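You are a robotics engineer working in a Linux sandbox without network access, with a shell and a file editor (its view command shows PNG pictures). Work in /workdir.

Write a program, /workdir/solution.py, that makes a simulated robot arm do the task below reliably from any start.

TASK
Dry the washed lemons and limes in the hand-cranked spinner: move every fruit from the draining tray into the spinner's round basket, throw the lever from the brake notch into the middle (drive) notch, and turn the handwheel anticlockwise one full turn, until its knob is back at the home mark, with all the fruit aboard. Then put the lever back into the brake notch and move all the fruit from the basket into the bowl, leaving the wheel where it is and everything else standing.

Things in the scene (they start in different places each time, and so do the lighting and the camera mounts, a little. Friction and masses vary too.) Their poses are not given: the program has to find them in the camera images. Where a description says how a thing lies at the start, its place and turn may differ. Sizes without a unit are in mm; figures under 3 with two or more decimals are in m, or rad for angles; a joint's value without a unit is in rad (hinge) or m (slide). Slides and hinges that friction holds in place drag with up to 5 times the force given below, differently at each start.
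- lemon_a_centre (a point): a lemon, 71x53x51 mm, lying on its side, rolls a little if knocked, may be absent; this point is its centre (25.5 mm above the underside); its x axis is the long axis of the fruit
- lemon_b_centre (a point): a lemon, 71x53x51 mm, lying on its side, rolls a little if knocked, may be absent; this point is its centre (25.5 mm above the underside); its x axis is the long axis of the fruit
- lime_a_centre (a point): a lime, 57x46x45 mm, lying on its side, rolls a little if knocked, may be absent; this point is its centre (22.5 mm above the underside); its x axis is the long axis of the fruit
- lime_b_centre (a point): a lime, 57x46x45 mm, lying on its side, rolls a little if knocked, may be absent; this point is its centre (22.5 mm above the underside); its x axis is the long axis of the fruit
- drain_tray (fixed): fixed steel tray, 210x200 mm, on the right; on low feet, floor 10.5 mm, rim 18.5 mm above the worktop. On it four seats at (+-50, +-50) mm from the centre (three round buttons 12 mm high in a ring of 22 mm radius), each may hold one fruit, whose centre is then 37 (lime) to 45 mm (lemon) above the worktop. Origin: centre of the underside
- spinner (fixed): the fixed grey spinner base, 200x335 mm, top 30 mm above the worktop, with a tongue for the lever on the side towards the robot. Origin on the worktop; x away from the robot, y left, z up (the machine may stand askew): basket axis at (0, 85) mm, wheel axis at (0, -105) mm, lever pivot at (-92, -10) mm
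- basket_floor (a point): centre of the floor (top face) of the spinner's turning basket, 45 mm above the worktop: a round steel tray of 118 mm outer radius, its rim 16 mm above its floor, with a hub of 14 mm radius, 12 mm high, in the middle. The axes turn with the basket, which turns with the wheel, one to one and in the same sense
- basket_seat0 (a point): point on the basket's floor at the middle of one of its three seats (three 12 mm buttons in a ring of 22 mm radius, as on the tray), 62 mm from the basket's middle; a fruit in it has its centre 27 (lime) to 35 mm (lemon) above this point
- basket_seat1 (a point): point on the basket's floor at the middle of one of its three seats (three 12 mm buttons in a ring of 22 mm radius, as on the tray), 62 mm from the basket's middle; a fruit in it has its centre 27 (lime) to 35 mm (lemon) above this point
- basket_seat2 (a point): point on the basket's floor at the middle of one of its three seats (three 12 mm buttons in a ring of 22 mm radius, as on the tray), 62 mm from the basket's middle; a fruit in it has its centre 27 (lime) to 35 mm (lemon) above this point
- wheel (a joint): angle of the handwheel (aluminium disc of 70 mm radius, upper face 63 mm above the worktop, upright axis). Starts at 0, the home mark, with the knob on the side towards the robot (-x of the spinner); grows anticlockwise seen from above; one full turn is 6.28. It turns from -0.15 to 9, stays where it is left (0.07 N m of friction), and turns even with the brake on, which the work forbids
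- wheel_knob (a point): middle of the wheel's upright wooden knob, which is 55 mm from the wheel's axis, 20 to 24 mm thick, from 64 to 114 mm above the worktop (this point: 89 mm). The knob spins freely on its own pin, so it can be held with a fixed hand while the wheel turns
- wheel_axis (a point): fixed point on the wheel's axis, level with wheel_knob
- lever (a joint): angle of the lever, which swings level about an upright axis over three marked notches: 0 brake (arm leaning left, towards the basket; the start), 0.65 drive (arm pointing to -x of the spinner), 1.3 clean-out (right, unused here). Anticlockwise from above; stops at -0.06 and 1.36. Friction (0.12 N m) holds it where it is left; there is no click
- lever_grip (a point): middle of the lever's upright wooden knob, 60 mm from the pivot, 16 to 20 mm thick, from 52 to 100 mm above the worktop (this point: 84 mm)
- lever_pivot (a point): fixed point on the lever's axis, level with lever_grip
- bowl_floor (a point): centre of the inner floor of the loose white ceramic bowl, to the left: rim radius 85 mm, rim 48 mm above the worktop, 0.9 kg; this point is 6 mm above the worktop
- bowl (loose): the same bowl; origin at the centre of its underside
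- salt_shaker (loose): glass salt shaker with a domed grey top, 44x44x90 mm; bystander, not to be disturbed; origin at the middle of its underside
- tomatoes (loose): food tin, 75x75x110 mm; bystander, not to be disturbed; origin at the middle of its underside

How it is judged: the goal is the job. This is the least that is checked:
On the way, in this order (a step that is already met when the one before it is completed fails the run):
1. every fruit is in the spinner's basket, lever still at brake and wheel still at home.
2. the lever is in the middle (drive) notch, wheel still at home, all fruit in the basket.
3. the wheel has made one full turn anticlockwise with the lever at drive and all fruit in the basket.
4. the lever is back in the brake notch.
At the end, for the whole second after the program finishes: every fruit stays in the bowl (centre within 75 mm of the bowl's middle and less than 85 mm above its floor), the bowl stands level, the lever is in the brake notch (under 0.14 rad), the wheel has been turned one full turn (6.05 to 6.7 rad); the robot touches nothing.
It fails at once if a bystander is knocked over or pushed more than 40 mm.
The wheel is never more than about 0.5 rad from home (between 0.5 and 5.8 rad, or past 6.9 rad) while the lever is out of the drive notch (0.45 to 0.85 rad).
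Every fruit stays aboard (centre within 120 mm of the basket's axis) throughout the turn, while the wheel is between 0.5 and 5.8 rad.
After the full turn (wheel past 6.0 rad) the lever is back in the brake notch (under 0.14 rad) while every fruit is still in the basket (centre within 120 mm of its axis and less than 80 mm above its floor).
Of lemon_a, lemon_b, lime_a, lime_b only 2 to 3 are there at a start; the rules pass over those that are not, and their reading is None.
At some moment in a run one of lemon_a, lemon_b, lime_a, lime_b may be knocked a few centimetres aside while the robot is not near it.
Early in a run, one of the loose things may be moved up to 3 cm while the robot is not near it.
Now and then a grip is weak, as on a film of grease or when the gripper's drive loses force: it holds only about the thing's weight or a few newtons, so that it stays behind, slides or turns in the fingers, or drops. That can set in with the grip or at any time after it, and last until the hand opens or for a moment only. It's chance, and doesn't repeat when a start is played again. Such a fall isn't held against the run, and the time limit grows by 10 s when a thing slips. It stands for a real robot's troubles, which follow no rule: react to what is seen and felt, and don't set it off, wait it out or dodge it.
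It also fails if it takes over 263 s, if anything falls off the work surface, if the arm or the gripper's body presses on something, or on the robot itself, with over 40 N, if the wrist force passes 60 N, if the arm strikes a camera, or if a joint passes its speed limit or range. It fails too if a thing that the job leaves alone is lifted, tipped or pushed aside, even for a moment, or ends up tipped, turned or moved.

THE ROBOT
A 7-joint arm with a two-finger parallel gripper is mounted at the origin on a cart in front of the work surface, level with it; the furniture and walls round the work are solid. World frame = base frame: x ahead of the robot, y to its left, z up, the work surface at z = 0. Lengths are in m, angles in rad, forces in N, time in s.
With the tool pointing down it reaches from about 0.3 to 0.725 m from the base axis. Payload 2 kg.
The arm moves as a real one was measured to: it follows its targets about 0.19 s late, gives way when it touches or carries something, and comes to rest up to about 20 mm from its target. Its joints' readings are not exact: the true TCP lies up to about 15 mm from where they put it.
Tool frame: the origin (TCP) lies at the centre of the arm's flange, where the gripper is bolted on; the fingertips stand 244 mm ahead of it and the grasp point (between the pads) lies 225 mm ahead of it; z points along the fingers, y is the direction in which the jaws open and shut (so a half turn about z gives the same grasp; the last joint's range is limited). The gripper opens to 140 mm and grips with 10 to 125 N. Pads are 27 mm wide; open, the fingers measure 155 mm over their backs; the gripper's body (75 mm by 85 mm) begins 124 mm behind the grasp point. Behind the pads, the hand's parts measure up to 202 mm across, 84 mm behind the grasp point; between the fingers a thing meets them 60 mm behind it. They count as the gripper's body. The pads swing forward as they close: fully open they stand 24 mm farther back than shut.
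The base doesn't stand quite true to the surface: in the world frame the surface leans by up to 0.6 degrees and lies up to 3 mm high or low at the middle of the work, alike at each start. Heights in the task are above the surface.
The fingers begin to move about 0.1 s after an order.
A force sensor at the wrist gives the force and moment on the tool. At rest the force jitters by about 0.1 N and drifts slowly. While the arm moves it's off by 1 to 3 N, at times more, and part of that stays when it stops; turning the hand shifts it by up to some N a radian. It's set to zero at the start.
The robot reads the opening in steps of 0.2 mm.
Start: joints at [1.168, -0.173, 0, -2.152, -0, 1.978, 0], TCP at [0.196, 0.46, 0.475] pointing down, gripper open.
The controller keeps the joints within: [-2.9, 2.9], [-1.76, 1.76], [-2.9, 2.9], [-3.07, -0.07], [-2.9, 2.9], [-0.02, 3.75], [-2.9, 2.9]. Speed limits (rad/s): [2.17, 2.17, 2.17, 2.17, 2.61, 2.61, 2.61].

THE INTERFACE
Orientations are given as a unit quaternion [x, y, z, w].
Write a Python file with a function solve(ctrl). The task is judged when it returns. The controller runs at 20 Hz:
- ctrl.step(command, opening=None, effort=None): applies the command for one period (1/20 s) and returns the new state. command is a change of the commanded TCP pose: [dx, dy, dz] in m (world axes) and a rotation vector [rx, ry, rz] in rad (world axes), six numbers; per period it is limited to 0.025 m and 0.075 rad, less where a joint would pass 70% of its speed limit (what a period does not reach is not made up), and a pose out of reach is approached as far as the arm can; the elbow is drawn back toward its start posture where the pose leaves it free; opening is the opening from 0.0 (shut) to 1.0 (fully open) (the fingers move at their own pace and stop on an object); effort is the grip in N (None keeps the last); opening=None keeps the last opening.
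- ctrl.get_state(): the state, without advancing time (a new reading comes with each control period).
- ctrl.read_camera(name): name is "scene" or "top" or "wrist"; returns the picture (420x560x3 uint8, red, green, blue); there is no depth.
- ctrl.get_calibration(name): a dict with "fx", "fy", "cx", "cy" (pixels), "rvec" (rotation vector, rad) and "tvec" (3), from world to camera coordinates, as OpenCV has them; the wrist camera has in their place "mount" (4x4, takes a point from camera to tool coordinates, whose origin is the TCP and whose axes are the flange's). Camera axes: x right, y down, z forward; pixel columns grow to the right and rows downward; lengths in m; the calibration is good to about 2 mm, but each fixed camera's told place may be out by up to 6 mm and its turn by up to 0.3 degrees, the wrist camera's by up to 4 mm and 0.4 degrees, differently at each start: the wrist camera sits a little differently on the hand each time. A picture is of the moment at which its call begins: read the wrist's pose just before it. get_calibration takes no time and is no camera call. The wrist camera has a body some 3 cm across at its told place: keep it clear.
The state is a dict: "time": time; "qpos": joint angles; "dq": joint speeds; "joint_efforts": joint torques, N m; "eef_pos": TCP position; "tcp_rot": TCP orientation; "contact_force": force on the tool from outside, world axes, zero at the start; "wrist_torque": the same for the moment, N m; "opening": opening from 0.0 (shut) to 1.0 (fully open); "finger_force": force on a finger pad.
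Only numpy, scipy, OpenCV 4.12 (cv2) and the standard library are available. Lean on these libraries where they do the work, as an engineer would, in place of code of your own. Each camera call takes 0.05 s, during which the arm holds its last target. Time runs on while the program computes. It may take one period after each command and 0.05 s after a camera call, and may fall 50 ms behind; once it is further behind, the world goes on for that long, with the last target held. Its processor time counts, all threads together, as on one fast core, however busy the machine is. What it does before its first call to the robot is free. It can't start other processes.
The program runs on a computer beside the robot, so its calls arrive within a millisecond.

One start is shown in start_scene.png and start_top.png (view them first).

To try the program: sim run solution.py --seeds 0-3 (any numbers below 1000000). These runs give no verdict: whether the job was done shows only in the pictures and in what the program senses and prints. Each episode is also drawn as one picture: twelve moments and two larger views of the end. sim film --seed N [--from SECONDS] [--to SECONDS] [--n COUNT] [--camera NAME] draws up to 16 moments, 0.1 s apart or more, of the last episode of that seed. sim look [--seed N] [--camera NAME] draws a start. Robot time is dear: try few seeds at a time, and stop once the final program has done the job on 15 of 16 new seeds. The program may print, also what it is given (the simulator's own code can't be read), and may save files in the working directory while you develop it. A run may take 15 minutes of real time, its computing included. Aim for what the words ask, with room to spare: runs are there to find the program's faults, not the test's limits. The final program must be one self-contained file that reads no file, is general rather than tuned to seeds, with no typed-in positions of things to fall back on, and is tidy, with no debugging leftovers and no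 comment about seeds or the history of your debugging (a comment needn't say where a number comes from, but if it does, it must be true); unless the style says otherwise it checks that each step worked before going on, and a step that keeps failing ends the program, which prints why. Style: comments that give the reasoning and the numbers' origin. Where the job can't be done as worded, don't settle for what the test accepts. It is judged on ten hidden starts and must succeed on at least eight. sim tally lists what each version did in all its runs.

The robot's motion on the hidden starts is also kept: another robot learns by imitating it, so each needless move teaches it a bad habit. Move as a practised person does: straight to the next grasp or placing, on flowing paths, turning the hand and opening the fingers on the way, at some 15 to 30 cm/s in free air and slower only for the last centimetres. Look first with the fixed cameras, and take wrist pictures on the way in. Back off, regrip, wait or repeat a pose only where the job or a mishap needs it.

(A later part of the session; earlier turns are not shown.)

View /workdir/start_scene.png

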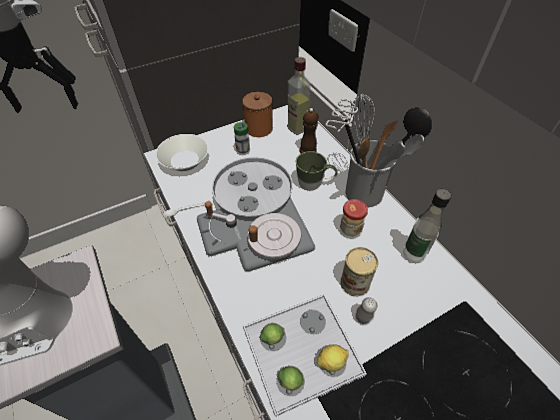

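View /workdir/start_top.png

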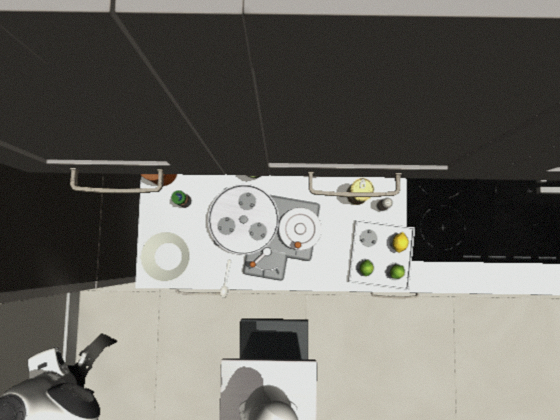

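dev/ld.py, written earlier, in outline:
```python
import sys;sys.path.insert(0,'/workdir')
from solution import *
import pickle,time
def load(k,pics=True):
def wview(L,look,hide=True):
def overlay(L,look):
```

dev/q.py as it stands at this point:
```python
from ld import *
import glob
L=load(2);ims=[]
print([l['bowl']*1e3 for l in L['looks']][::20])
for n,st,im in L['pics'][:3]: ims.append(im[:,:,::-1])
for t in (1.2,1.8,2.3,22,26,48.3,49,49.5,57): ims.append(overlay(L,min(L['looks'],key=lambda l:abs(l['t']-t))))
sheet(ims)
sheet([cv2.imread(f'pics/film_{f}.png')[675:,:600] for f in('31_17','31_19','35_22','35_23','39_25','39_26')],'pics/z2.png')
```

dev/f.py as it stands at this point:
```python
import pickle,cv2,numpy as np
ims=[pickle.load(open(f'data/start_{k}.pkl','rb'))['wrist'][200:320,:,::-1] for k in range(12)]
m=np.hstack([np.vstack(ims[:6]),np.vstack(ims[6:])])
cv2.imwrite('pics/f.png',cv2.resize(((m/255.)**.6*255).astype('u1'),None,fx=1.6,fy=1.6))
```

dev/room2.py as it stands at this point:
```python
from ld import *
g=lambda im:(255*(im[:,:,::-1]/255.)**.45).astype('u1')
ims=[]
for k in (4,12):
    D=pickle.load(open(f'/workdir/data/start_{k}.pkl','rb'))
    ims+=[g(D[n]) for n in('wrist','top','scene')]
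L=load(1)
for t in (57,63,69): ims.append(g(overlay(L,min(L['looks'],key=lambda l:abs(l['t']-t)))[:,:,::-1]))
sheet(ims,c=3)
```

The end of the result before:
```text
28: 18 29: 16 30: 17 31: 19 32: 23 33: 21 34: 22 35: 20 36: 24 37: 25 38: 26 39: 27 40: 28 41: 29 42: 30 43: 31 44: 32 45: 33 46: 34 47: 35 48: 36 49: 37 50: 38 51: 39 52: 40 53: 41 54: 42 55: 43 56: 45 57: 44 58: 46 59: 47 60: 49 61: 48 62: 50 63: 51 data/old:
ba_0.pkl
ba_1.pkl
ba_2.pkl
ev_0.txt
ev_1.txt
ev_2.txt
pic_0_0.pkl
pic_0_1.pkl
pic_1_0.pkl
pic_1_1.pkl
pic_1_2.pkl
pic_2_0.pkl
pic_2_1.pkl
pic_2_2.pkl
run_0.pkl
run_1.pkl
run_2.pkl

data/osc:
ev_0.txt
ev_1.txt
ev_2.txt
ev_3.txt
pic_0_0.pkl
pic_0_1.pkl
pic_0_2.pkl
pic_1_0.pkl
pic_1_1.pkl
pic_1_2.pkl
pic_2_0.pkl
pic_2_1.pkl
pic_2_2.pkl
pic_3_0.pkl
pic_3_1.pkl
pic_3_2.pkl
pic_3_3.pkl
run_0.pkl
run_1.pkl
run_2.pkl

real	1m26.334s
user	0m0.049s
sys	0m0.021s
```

```bash
cd /workdir && export OMP_NUM_THREADS=1 OPENBLAS_NUM_THREADS=1 && cat > dev/mkstarts.py <<'E'
from ld import *
import glob
k=52
for d in('i1','i2','i3'):
    for r in range(4):
        L=pickle.load(open(f'data/{d}/run_{r}.pkl','rb'));P=pickle.load(open(f'data/{d}/pic_{r}_0.pkl','rb'))
        D={n:im for n,st,im in P[:3]};D['state']=P[0][1];D.update({'cal_'+n:c for n,c in L['cal'].items()})
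        pickle.dump(D,open(f'data/start_{k}.pkl','wb'));k+=1
E
python3 dev/mkstarts.py; cat > dev/st.py <<'E'
from ld import *
def fv(D,n):
    c=D['cal_'+n];R=cv2.Rodrigues(c['rvec'])[0].T
    return View(D[n],c,R,-R@c['tvec'])
def start(k):
    D=pickle.load(open(f'/workdir/data/start_{k}.pkl','rb'));return D,fv(D,'top'),fv(D,'scene')
def crop(v,p,w,h,z,pts=()):
    c=v.project(p).round().astype(int);im=cv2.resize(cv2.getRectSubPix(v.image,(w,h),tuple(c.tolist())),None,fx=z,fy=z)[:,:,::-1].copy()
    for q in (v.project(pts) if len(pts) else ()):cv2.circle(im,tuple(((q-c+[w/2,h/2])*z).astype(int).tolist()),1,(0,0,255),-1)
    return im
E
cat > dev/q.py <<'E'
from st import *
ims=[]
for k in range(16,64):
    D,top,scene=start(k);B=Belief()
    try: sp=find_spinner(B,top);b=find_bowl(B,top,scene,sp);F=find_fruit(B,top,scene)
    except Failure as e: print(k,e);continue
    pts=b.seen(top)[0][::3];p=np.array([.54,.3,0])
    im=np.hstack([crop(top,p,101,121,1.8,pts),crop(scene,p,101,121,1.8,pts)]);cv2.putText(im,'%d %.2f'%(k,b.best_shift([top,scene],np.zeros((1,3)))[0]),(3,15),0,.5,(255,0,0),2);ims.append(im)
sheet(ims,c=6)
E
python3 dev/q.py
```

View /workdir/pics/z.png

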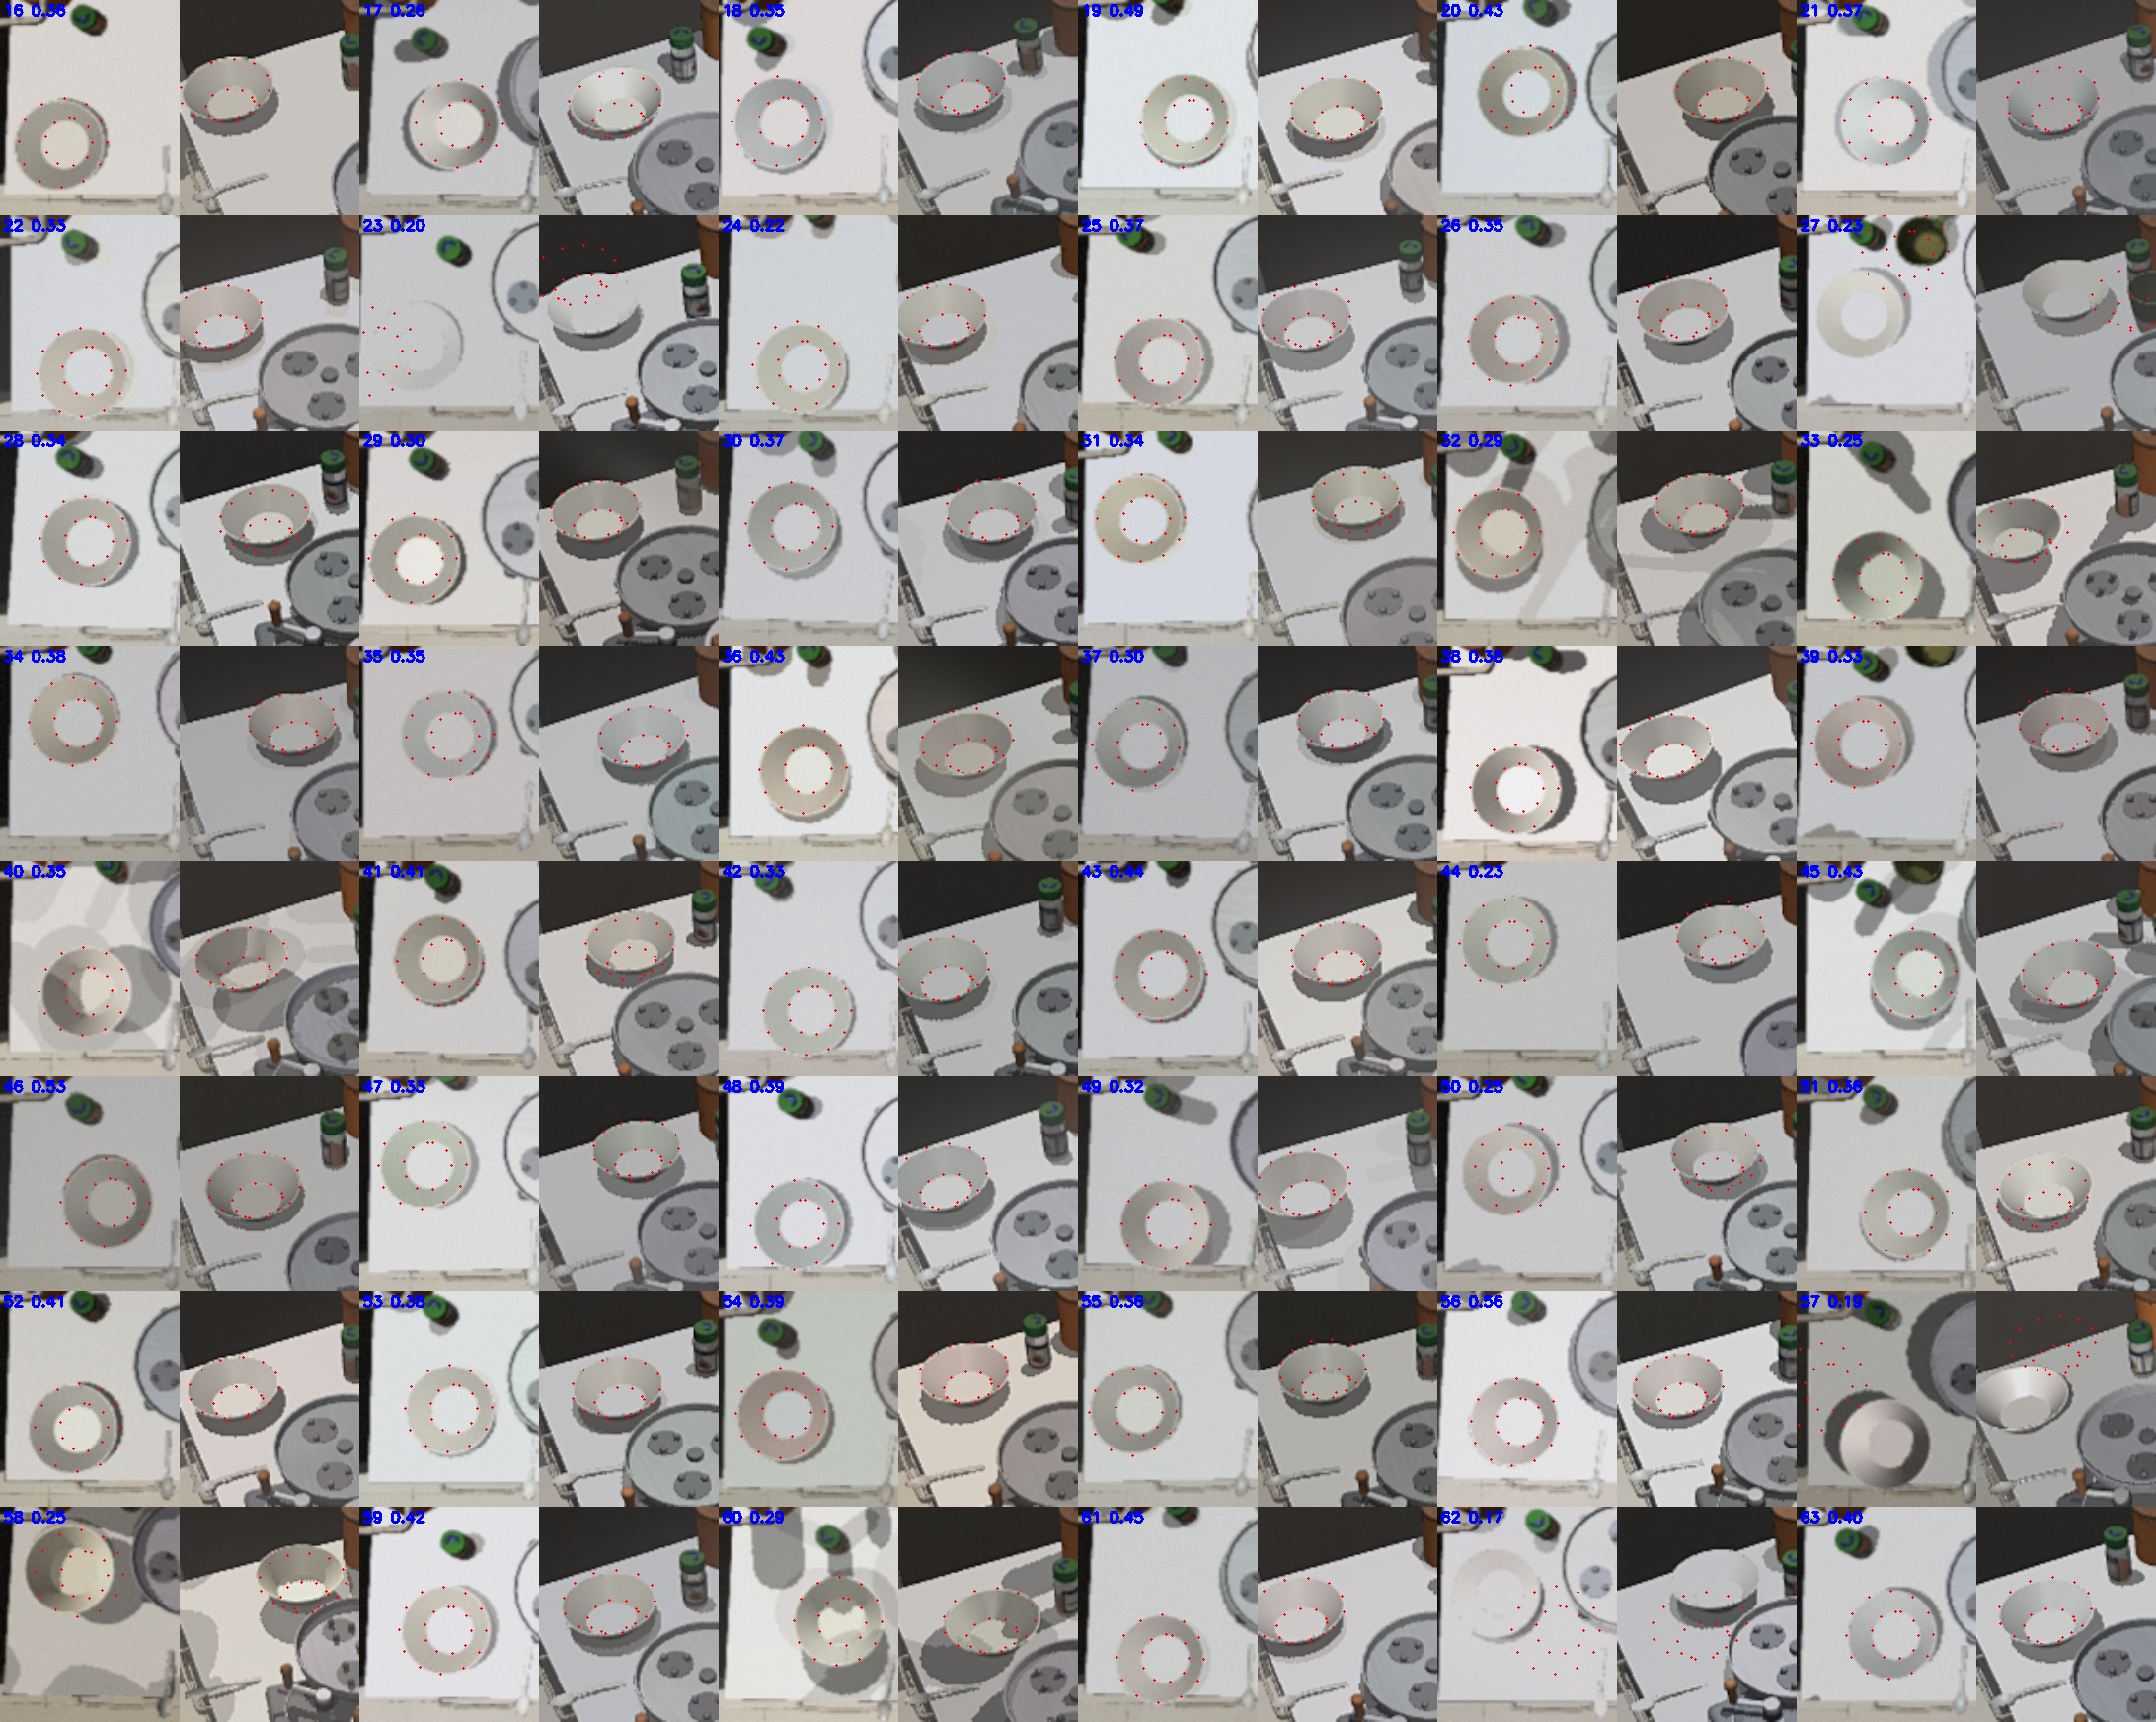

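```bash
cd /workdir && export OMP_NUM_THREADS=1 OPENBLAS_NUM_THREADS=1 && cat > dev/bd.py <<'E'
from st import *
def field(v,c,s1,s2):
    log=cv2.GaussianBlur(np.log(v.image.astype('f4')+10),(0,0),s1)
    dx,dy=(cv2.Sobel(log,cv2.CV_32F,*o,scale=1/8) for o in((1,0),(0,1)))
    xx,yy,xy=(cv2.transform(a,np.full((1,3),1/3)) for a in(dx*dx,dy*dy,dx*dy))
    if s2: xx,yy,xy=(cv2.GaussianBlur(a,(0,0),s2) for a in(xx,yy,xy))
    w=v.clear/(xx+yy+c*c)
    return cv2.merge([(xx-yy)*w,2*xy*w])
def agree(v,F,outline,shifts):
    n=v.normals(shifted(outline,shifts.mean(0)))[1];n=np.c_[n[:,0]**2-n[:,1]**2,2*n[:,0]*n[:,1]]
    local=((outline[0]-v.origin)@v.rotation).T.astype('f4');moved=(shifts@v.rotation).T.astype('f4')
    x,y,z=moved[:,:,None]+local[:,None,:];(fx,fy),(cx,cy)=v.focal.tolist(),v.centre.tolist()
    return cv2.remap(F,x/z*fx+cx,y/z*fy+cy,cv2.INTER_LINEAR).reshape(len(shifts),-1)@n.ravel().astype('f4')/len(n)
xs,ys=np.arange(.32,.74,.004),np.arange(.15,.52,.004);G=grid(xs,ys)
def outl(r,nf): return join([circle(.048*UP,r,48)]+([circle(.006*UP,.0455,nf)] if nf else []))
def detect(views,c=.008,s1=.8,s2=0,r=.083,nf=24,dil=3):
    M=[agree(v,field(v,c,s1,s2),outl(r,nf),G).reshape(len(ys),len(xs)) for v in views]
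    m=sum(cv2.dilate(a,np.ones((dil,dil))) for a in M).ravel()/len(M);return m,M
if __name__=='__main__':
    ims=[];T=[]
    for k in range(64):
        D,top,scene=start(k);m,M=detect([top,scene]);p=G[m.argmax()];T.append(p);sec=m[apart(G,p)>.03].max()
        print(k,p*1e3,'%.2f %.2f'%(m.max(),sec),*[(G[a.argmax()]-p)[:2]*1e3 for a in M])
        pts=(outl(.083,24)[0]+p)[::3];q=np.array([.54,.3,0])
        im=np.hstack([crop(top,q,101,111,1.3,pts),crop(scene,q,101,111,1.3,pts)]);cv2.putText(im,'%d'%k,(3,15),0,.5,(255,0,0),2);ims.append(im)
    sheet(ims,c=7);np.save('data/bowl_truth.npy',T)
E
python3 dev/bd.py
```

View /workdir/pics/z.png

```text
0 [556. 238.   0.] 0.94 0.29 [4. 0.] [0. 4.]
1 [524. 326.   0.] 0.87 0.26 [-4.  4.] [8. 4.]
2 [460. 302.   0.] 0.89 0.31 [8. 0.] [-4.  4.]
3 [512. 314.   0.] 0.91 0.30 [0. 0.] [4. 4.]
4 [540. 334.   0.] 0.85 0.30 [4. 4.] [4. 4.]
5 [516. 306.   0.] 0.83 0.27 [4. 4.] [4. 4.]
6 [580. 306.   0.] 0.83 0.27 [ 0. -4.] [4. 4.]
7 [600. 326.   0.] 0.88 0.30 [4. 4.] [0. 4.]
8 [612. 310.   0.] 0.84 0.29 [0. 4.] [4. 0.]
9 [460. 306.   0.] 0.87 0.29 [8. 0.] [-4.  4.]
10 [492. 250.   0.] 0.81 0.29 [0. 4.] [4. 4.]
11 [452. 298.   0.] 0.87 0.30 [4. 4.] [4. 4.]
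12 [532. 322.   0.] 0.85 0.26 [4. 4.] [4. 0.]
13 [544. 310.   0.] 0.86 0.30 [4. 4.] [-4.  4.]
14 [448. 318.   0.] 0.79 0.26 [4. 0.] [4. 4.]
15 [504. 230.   0.] 0.86 0.26 [0. 4.] [4. 0.]
16 [476. 338.   0.] 0.86 0.32 [-4.  4.] [8. 0.]
17 [512. 278.   0.] 0.82 0.30 [-4.  0.] [4. 4.]
18 [508. 338.   0.] 0.87 0.29 [4. 4.] [4. 0.]
19 [516. 254.   0.] 0.91 0.31 [4. 4.] [-8.  0.]
20 [560. 294.   0.] 0.92 0.36 [4. 4.] [ 4. -4.]
21 [512. 282.   0.] 0.72 0.26 [0. 4.] [4. 4.]
22 [444. 302.   0.] 0.86 0.28 [4. 0.] [4. 4.]
23 [492. 338.   0.] 0.50 0.25 [ 0. 12.] [-4. -4.]
24 [456. 306.   0.] 0.86 0.29 [-4. -4.] [4. 4.]
25 [460. 298.   0.] 0.85 0.30 [4. 4.] [ 4. -4.]
26 [504. 310.   0.] 0.90 0.35 [4. 4.] [ 0. -8.]
27 [556. 338.   0.] 0.80 0.41 [-4.  0.] [4. 4.]
28 [536. 306.   0.] 0.78 0.42 [-4. -8.] [ 8. 16.]
29 [500. 346.   0.] 0.89 0.36 [-4.  4.] [4. 4.]
30 [556. 318.   0.] 0.89 0.31 [4. 0.] [4. 4.]
31 [576. 350.   0.] 0.86 0.32 [-4. -4.] [4. 8.]
32 [544. 342.   0.] 0.85 0.30 [4. 0.] [4. 4.]
33 [460. 310.   0.] 0.72 0.32 [12. -4.] [-8.  8.]
34 [596. 314.   0.] 0.84 0.28 [4. 4.] [-4.  4.]
35 [568. 290.   0.] 0.87 0.27 [4. 4.] [-4. -4.]
36 [504. 294.   0.] 0.91 0.32 [4. 4.] [0. 0.]
37 [552. 346.   0.] 0.88 0.33 [4. 0.] [-4.  4.]
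38 [472. 306.   0.] 0.90 0.29 [0. 0.] [4. 4.]
39 [552. 334.   0.] 0.89 0.28 [4. 4.] [0. 0.]
40 [492. 298.   0.] 0.75 0.32 [ 0. -4.] [4. 4.]
41 [556. 318.   0.] 0.88 0.32 [ 0. -8.] [4. 4.]
42 [456. 286.   0.] 0.86 0.27 [4. 4.] [0. 4.]
43 [524. 302.   0.] 0.90 0.29 [4. 4.] [4. 0.]
44 [584. 326.   0.] 0.84 0.26 [4. 4.] [0. 0.]
45 [524. 238.   0.] 0.88 0.31 [ 4. -4.] [4. 4.]
46 [500. 254.   0.] 0.85 0.26 [4. 0.] [4. 4.]
47 [572. 338.   0.] 0.87 0.30 [ 4. -4.] [4. 4.]
48 [464. 306.   0.] 0.86 0.33 [4. 0.] [0. 4.]
49 [460. 290.   0.] 0.88 0.32 [4. 4.] [-4.  0.]
50 [568. 326.   0.] 0.84 0.28 [-8.  4.] [4. 4.]
51 [492. 258.   0.] 0.78 0.26 [-8. -8.] [4. 4.]
52 [480. 318.   0.] 0.89 0.29 [0. 4.] [4. 0.]
53 [520. 290.   0.] 0.87 0.28 [-4. -4.] [4. 4.]
54 [512. 334.   0.] 0.90 0.27 [0. 0.] [4. 4.]
55 [516. 342.   0.] 0.85 0.31 [4. 4.] [-8.  4.]
56 [492. 310.   0.] 0.90 0.31 [4. 0.] [0. 4.]
57 [456. 290.   0.] 0.79 0.36 [0. 0.] [4. 4.]
58 [616. 330.   0.] 0.79 0.29 [4. 0.] [4. 4.]
59 [504. 290.   0.] 0.90 0.27 [4. 4.] [0. 4.]
60 [524. 230.   0.] 0.75 0.36 [0. 4.] [4. 0.]
61 [448. 302.   0.] 0.84 0.25 [4. 0.] [4. 4.]
62 [576. 342.   0.] 0.58 0.27 [0. 8.] [ 4. -4.]
63 [496. 274.   0.] 0.85 0.26 [4. 4.] [4. 0.]
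```

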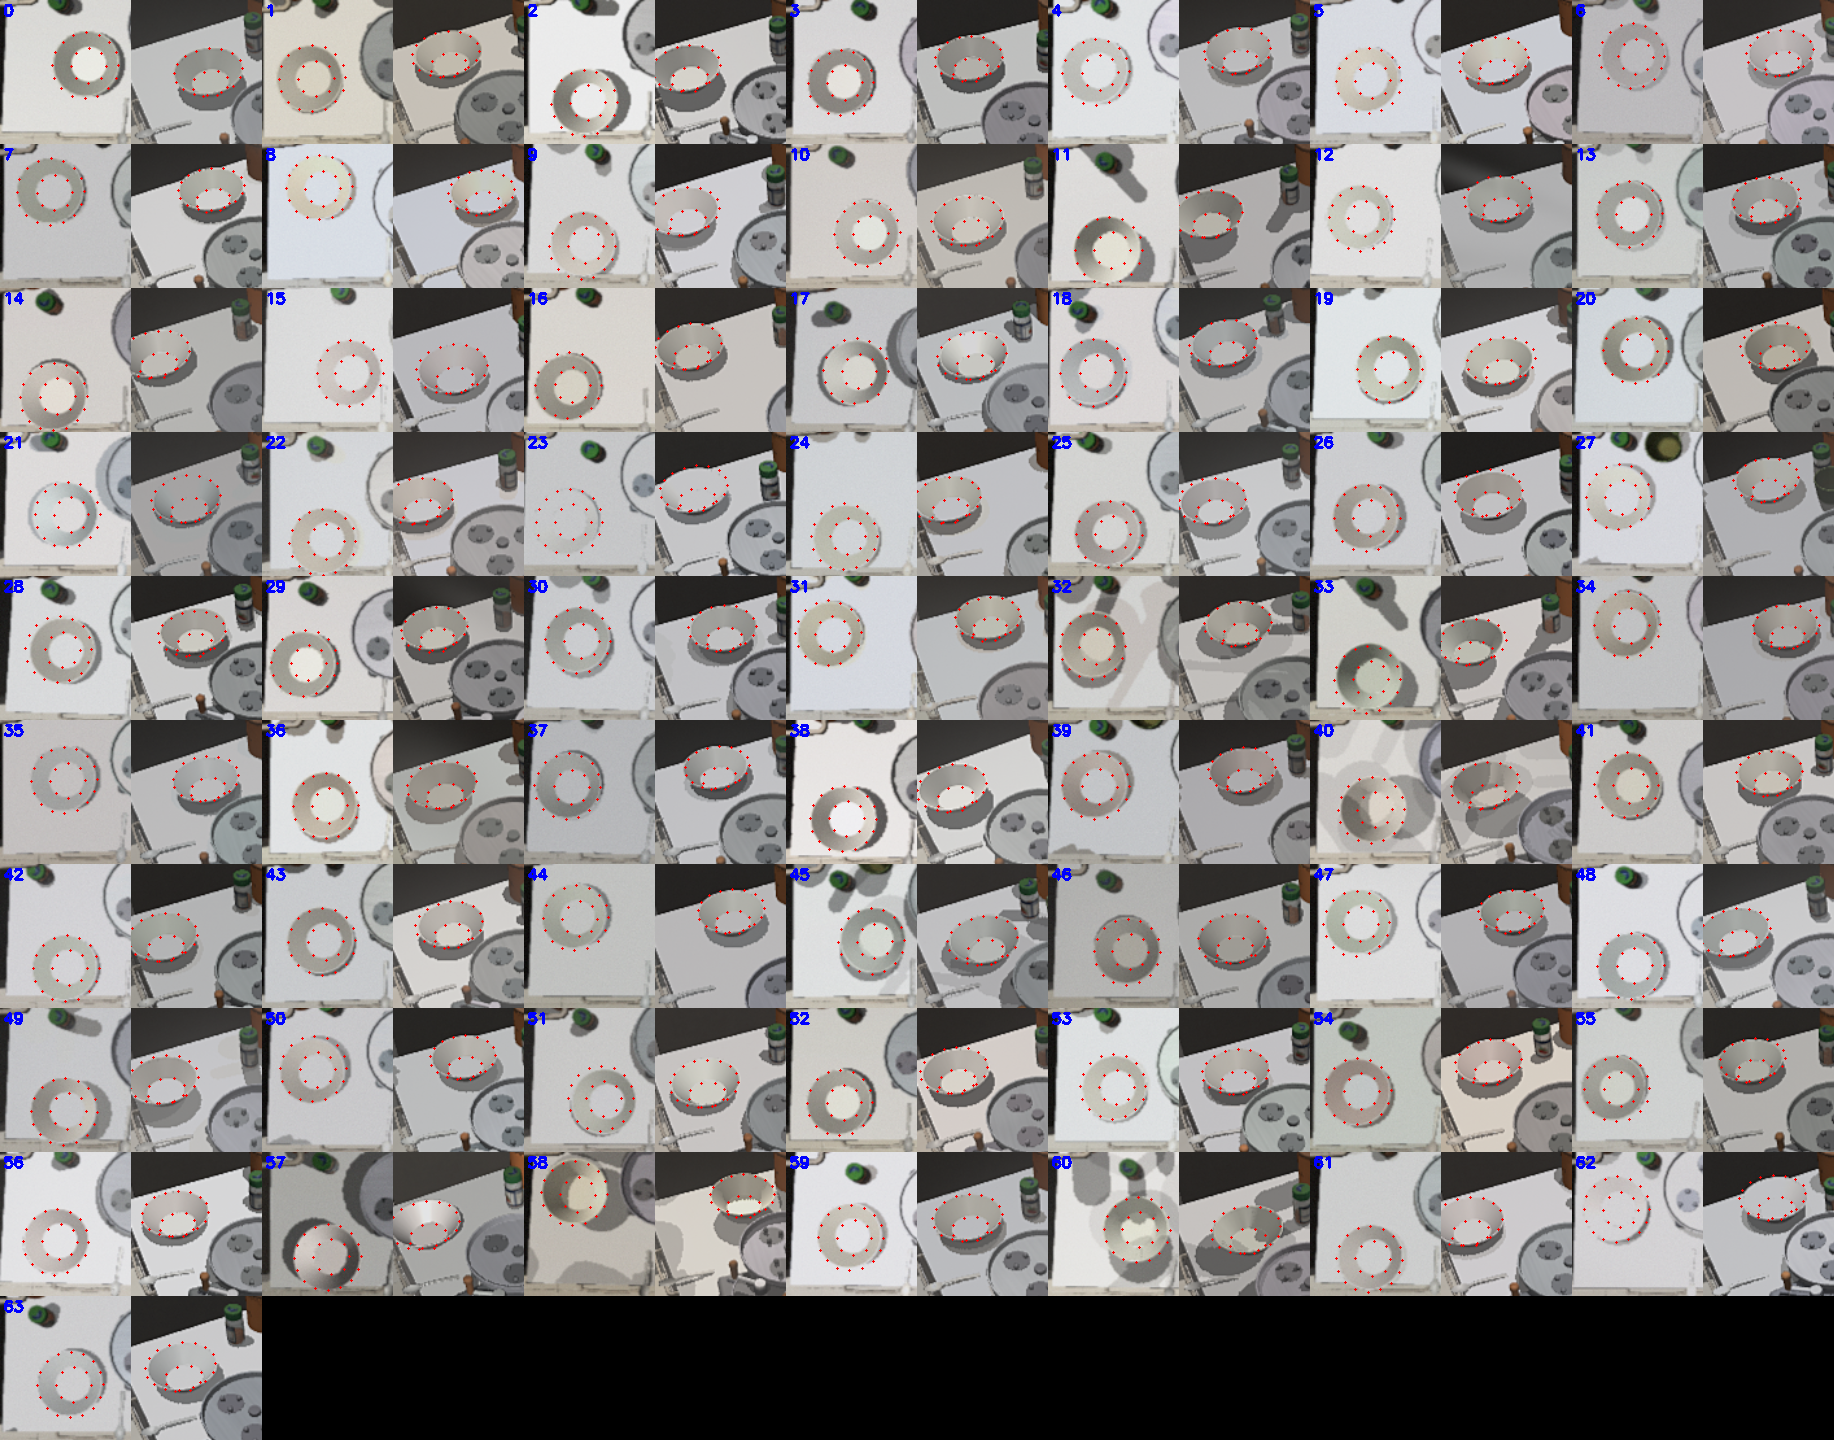

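```bash
cd /workdir && export OMP_NUM_THREADS=1 OPENBLAS_NUM_THREADS=1 && cat > dev/bw2.py <<'E'
from bd import *
T=np.load('data/bowl_truth.npy')
st_=np.linspace(-.048,.048,33);S=grid(st_,st_);k=52
for d in('i1','i2','i3'):
  for r in range(4):
    L=pickle.load(open(f'data/{d}/run_{r}.pkl','rb'));L['pics']=[p for i in range(L['n']) for p in pickle.load(open(f'data/{d}/pic_{r}_{i}.pkl','rb'))]
    p=T[k]+.004*np.array([1,1,0]);o=[];O=shifted(outl(.083,24),p)
    for l in L['looks']:
        if l['t']<15: continue
        v=wview(L,l)
        if l['hold'] is not None: v.hide(v.from_tool(TIP+box((-.042,.042),(-.028,.028),(-.012,))))
        if v.shows(O[0]).mean()<.3: continue
        v=v.without_colour();sh=v.shows(O[0]).mean();t=time.process_time();m=agree(v,field(v,.005,.8,0),O,S+[0,0,l['sp'][2]]);t=time.process_time()-t;b=m.argmax()
        o.append((l['t'],sh,m[b],m[apart(S,S[b])>.015].max(),*S[b,:2]*1e3,t))
    o=np.array(o).reshape(-1,7)
    if len(o):
      med=np.median(o[o[:,2]>np.median(o[:,2]),4:6],0);e=np.hypot(*(o[:,4:6]-med).T);ok=(o[:,2]>.25)&(o[:,2]>1.5*o[:,3])
      print(k,'n',len(o),'med',med,'ok',ok.sum(),'okerr max %.0f'%e[ok].max(initial=0),'score med %.2f max %.2f'%(np.median(o[:,2]),o[:,2].max()),'second max %.2f'%o[:,3].max(),'bad:',[tuple(np.round(x[1:4],2).tolist()) for x in o[e>7]][:5],'%.0f ms'%(np.median(o[:,6])*1e3))
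    k+=1
E
python3 dev/bw2.py; cat > dev/q.py <<'E'
from st import *
ims=[]
for k in range(16,64):
    D,top,scene=start(k);B=Belief()
    places=worktop_grid(.006);places=places[np.abs(places[:,1])<.22];tr=Spinner(Belief());M=np.max([top.agreement(tr.seen(top,np.array([0,0,0,y,0,0,0])),places) for y in np.arange(-.48,.5,.08)],0)
    sp=find_spinner(B,top);F=find_fruit(B,top,scene);t=find_tray(B,top,F);tin,salt=find_bystanders(top,scene,sp)
    print(k,'sp %.2f/%.2f'%(M.max(),M[apart(places,places[M.argmax()])>.03].max()),'yaw %.2f'%sp.yaw,end=' | ' if k%4<3 else '\n')
    pts=np.vstack([sp.seen(top)[0][::4],t.seen(top)[0][::2],tin.seen(top)[0][::2],salt.seen(top)[0][::2]]);q=np.array([.57,-.17,0])
    im=crop(top,q,235,135,1.5,pts)
    for f in F: cv2.putText(im,f.kind.name[1],tuple(((top.project(f.position)-top.project(q)+[117,67])*1.5+[-4,4]).astype(int).tolist()),0,.5,(255,0,0),2)
    cv2.putText(im,'%d'%k,(3,15),0,.5,(255,0,0),2);ims.append(im)
sheet(ims,c=6)
E
python3 dev/q.py
```

View /workdir/pics/z.png

```text
54 n 50 med [ 0. -6.] ok 50 okerr max 3 score med 0.57 max 0.83 second max 0.31 bad: [] 23 ms
55 n 69 med [-3.  0.] ok 65 okerr max 7 score med 0.55 max 0.88 second max 0.39 bad: [] 18 ms
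56 n 32 med [-9. -9.] ok 32 okerr max 4 score med 0.52 max 0.76 second max 0.25 bad: [] 16 ms
57 n 32 med [  0. -27.] ok 31 okerr max 3 score med 0.60 max 0.87 second max 0.31 bad: [] 17 ms
58 n 80 med [ 0. -3.] ok 76 okerr max 4 score med 0.54 max 0.78 second max 0.34 bad: [] 14 ms
59 n 95 med [21. -9.] ok 87 okerr max 4 score med 0.52 max 0.77 second max 0.33 bad: [] 16 ms
60 n 57 med [ 21. -12.] ok 57 okerr max 4 score med 0.56 max 0.85 second max 0.24 bad: [] 13 ms
61 n 72 med [ 12. -30.] ok 65 okerr max 4 score med 0.47 max 0.69 second max 0.30 bad: [] 15 ms
62 n 65 med [ 3.  -4.5] ok 38 okerr max 5 score med 0.32 max 0.59 second max 0.27 bad: [(0.33, 0.22, 0.21), (0.33, 0.15, 0.14)] 15 ms
63 n 108 med [  9. -12.] ok 100 okerr max 8 score med 0.47 max 0.72 second max 0.33 bad: [(0.75, 0.57, 0.24), (0.5, 0.41, 0.22), (0.32, 0.31, 0.21)] 16 ms
16 sp 0.48/0.25 yaw -0.09 | 17 sp 0.44/0.26 yaw 0.04 | 18 sp 0.50/0.22 yaw -0.18 | 19 sp 0.41/0.24 yaw -0.01
20 sp 0.53/0.20 yaw 0.18 | 21 sp 0.52/0.21 yaw -0.10 | 22 sp 0.50/0.20 yaw 0.06 | 23 sp 0.53/0.22 yaw -0.07
24 sp 0.41/0.24 yaw -0.04 | 25 sp 0.57/0.24 yaw 0.08 | 26 sp 0.52/0.22 yaw 0.05 | 27 sp 0.50/0.23 yaw -0.08
28 sp 0.51/0.19 yaw -0.18 | 29 sp 0.54/0.20 yaw 0.13 | 30 sp 0.50/0.22 yaw 0.08 | 31 sp 0.50/0.21 yaw 0.14
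32 sp 0.49/0.24 yaw 0.19 | 33 sp 0.45/0.24 yaw 0.13 | 34 sp 0.47/0.23 yaw 0.05 | 35 sp 0.52/0.21 yaw -0.16
36 sp 0.48/0.22 yaw 0.08 | 37 sp 0.46/0.24 yaw 0.05 | 38 sp 0.55/0.24 yaw 0.19 | 39 sp 0.43/0.22 yaw 0.05
40 sp 0.51/0.27 yaw -0.20 | 41 sp 0.53/0.22 yaw 0.18 | 42 sp 0.39/0.23 yaw 0.03 | 43 sp 0.39/0.20 yaw -0.11
44 sp 0.55/0.24 yaw -0.06 | 45 sp 0.54/0.25 yaw 0.09 | 46 sp 0.45/0.27 yaw -0.11 | 47 sp 0.43/0.22 yaw -0.05
48 sp 0.53/0.21 yaw 0.08 | 49 sp 0.46/0.24 yaw 0.20 | 50 sp 0.54/0.21 yaw -0.08 | 51 sp 0.40/0.21 yaw 0.00
52 sp 0.58/0.23 yaw -0.17 | 53 sp 0.45/0.21 yaw 0.06 | 54 sp 0.49/0.24 yaw -0.05 | 55 sp 0.55/0.23 yaw -0.17
56 sp 0.42/0.21 yaw -0.10 | 57 sp 0.45/0.28 yaw 0.01 | 58 sp 0.55/0.24 yaw -0.16 | 59 sp 0.48/0.21 yaw 0.06
60 sp 0.46/0.26 yaw -0.05 | 61 sp 0.40/0.25 yaw -0.07 | 62 sp 0.44/0.22 yaw 0.01 | 63 sp 0.53/0.21 yaw 0.08
```

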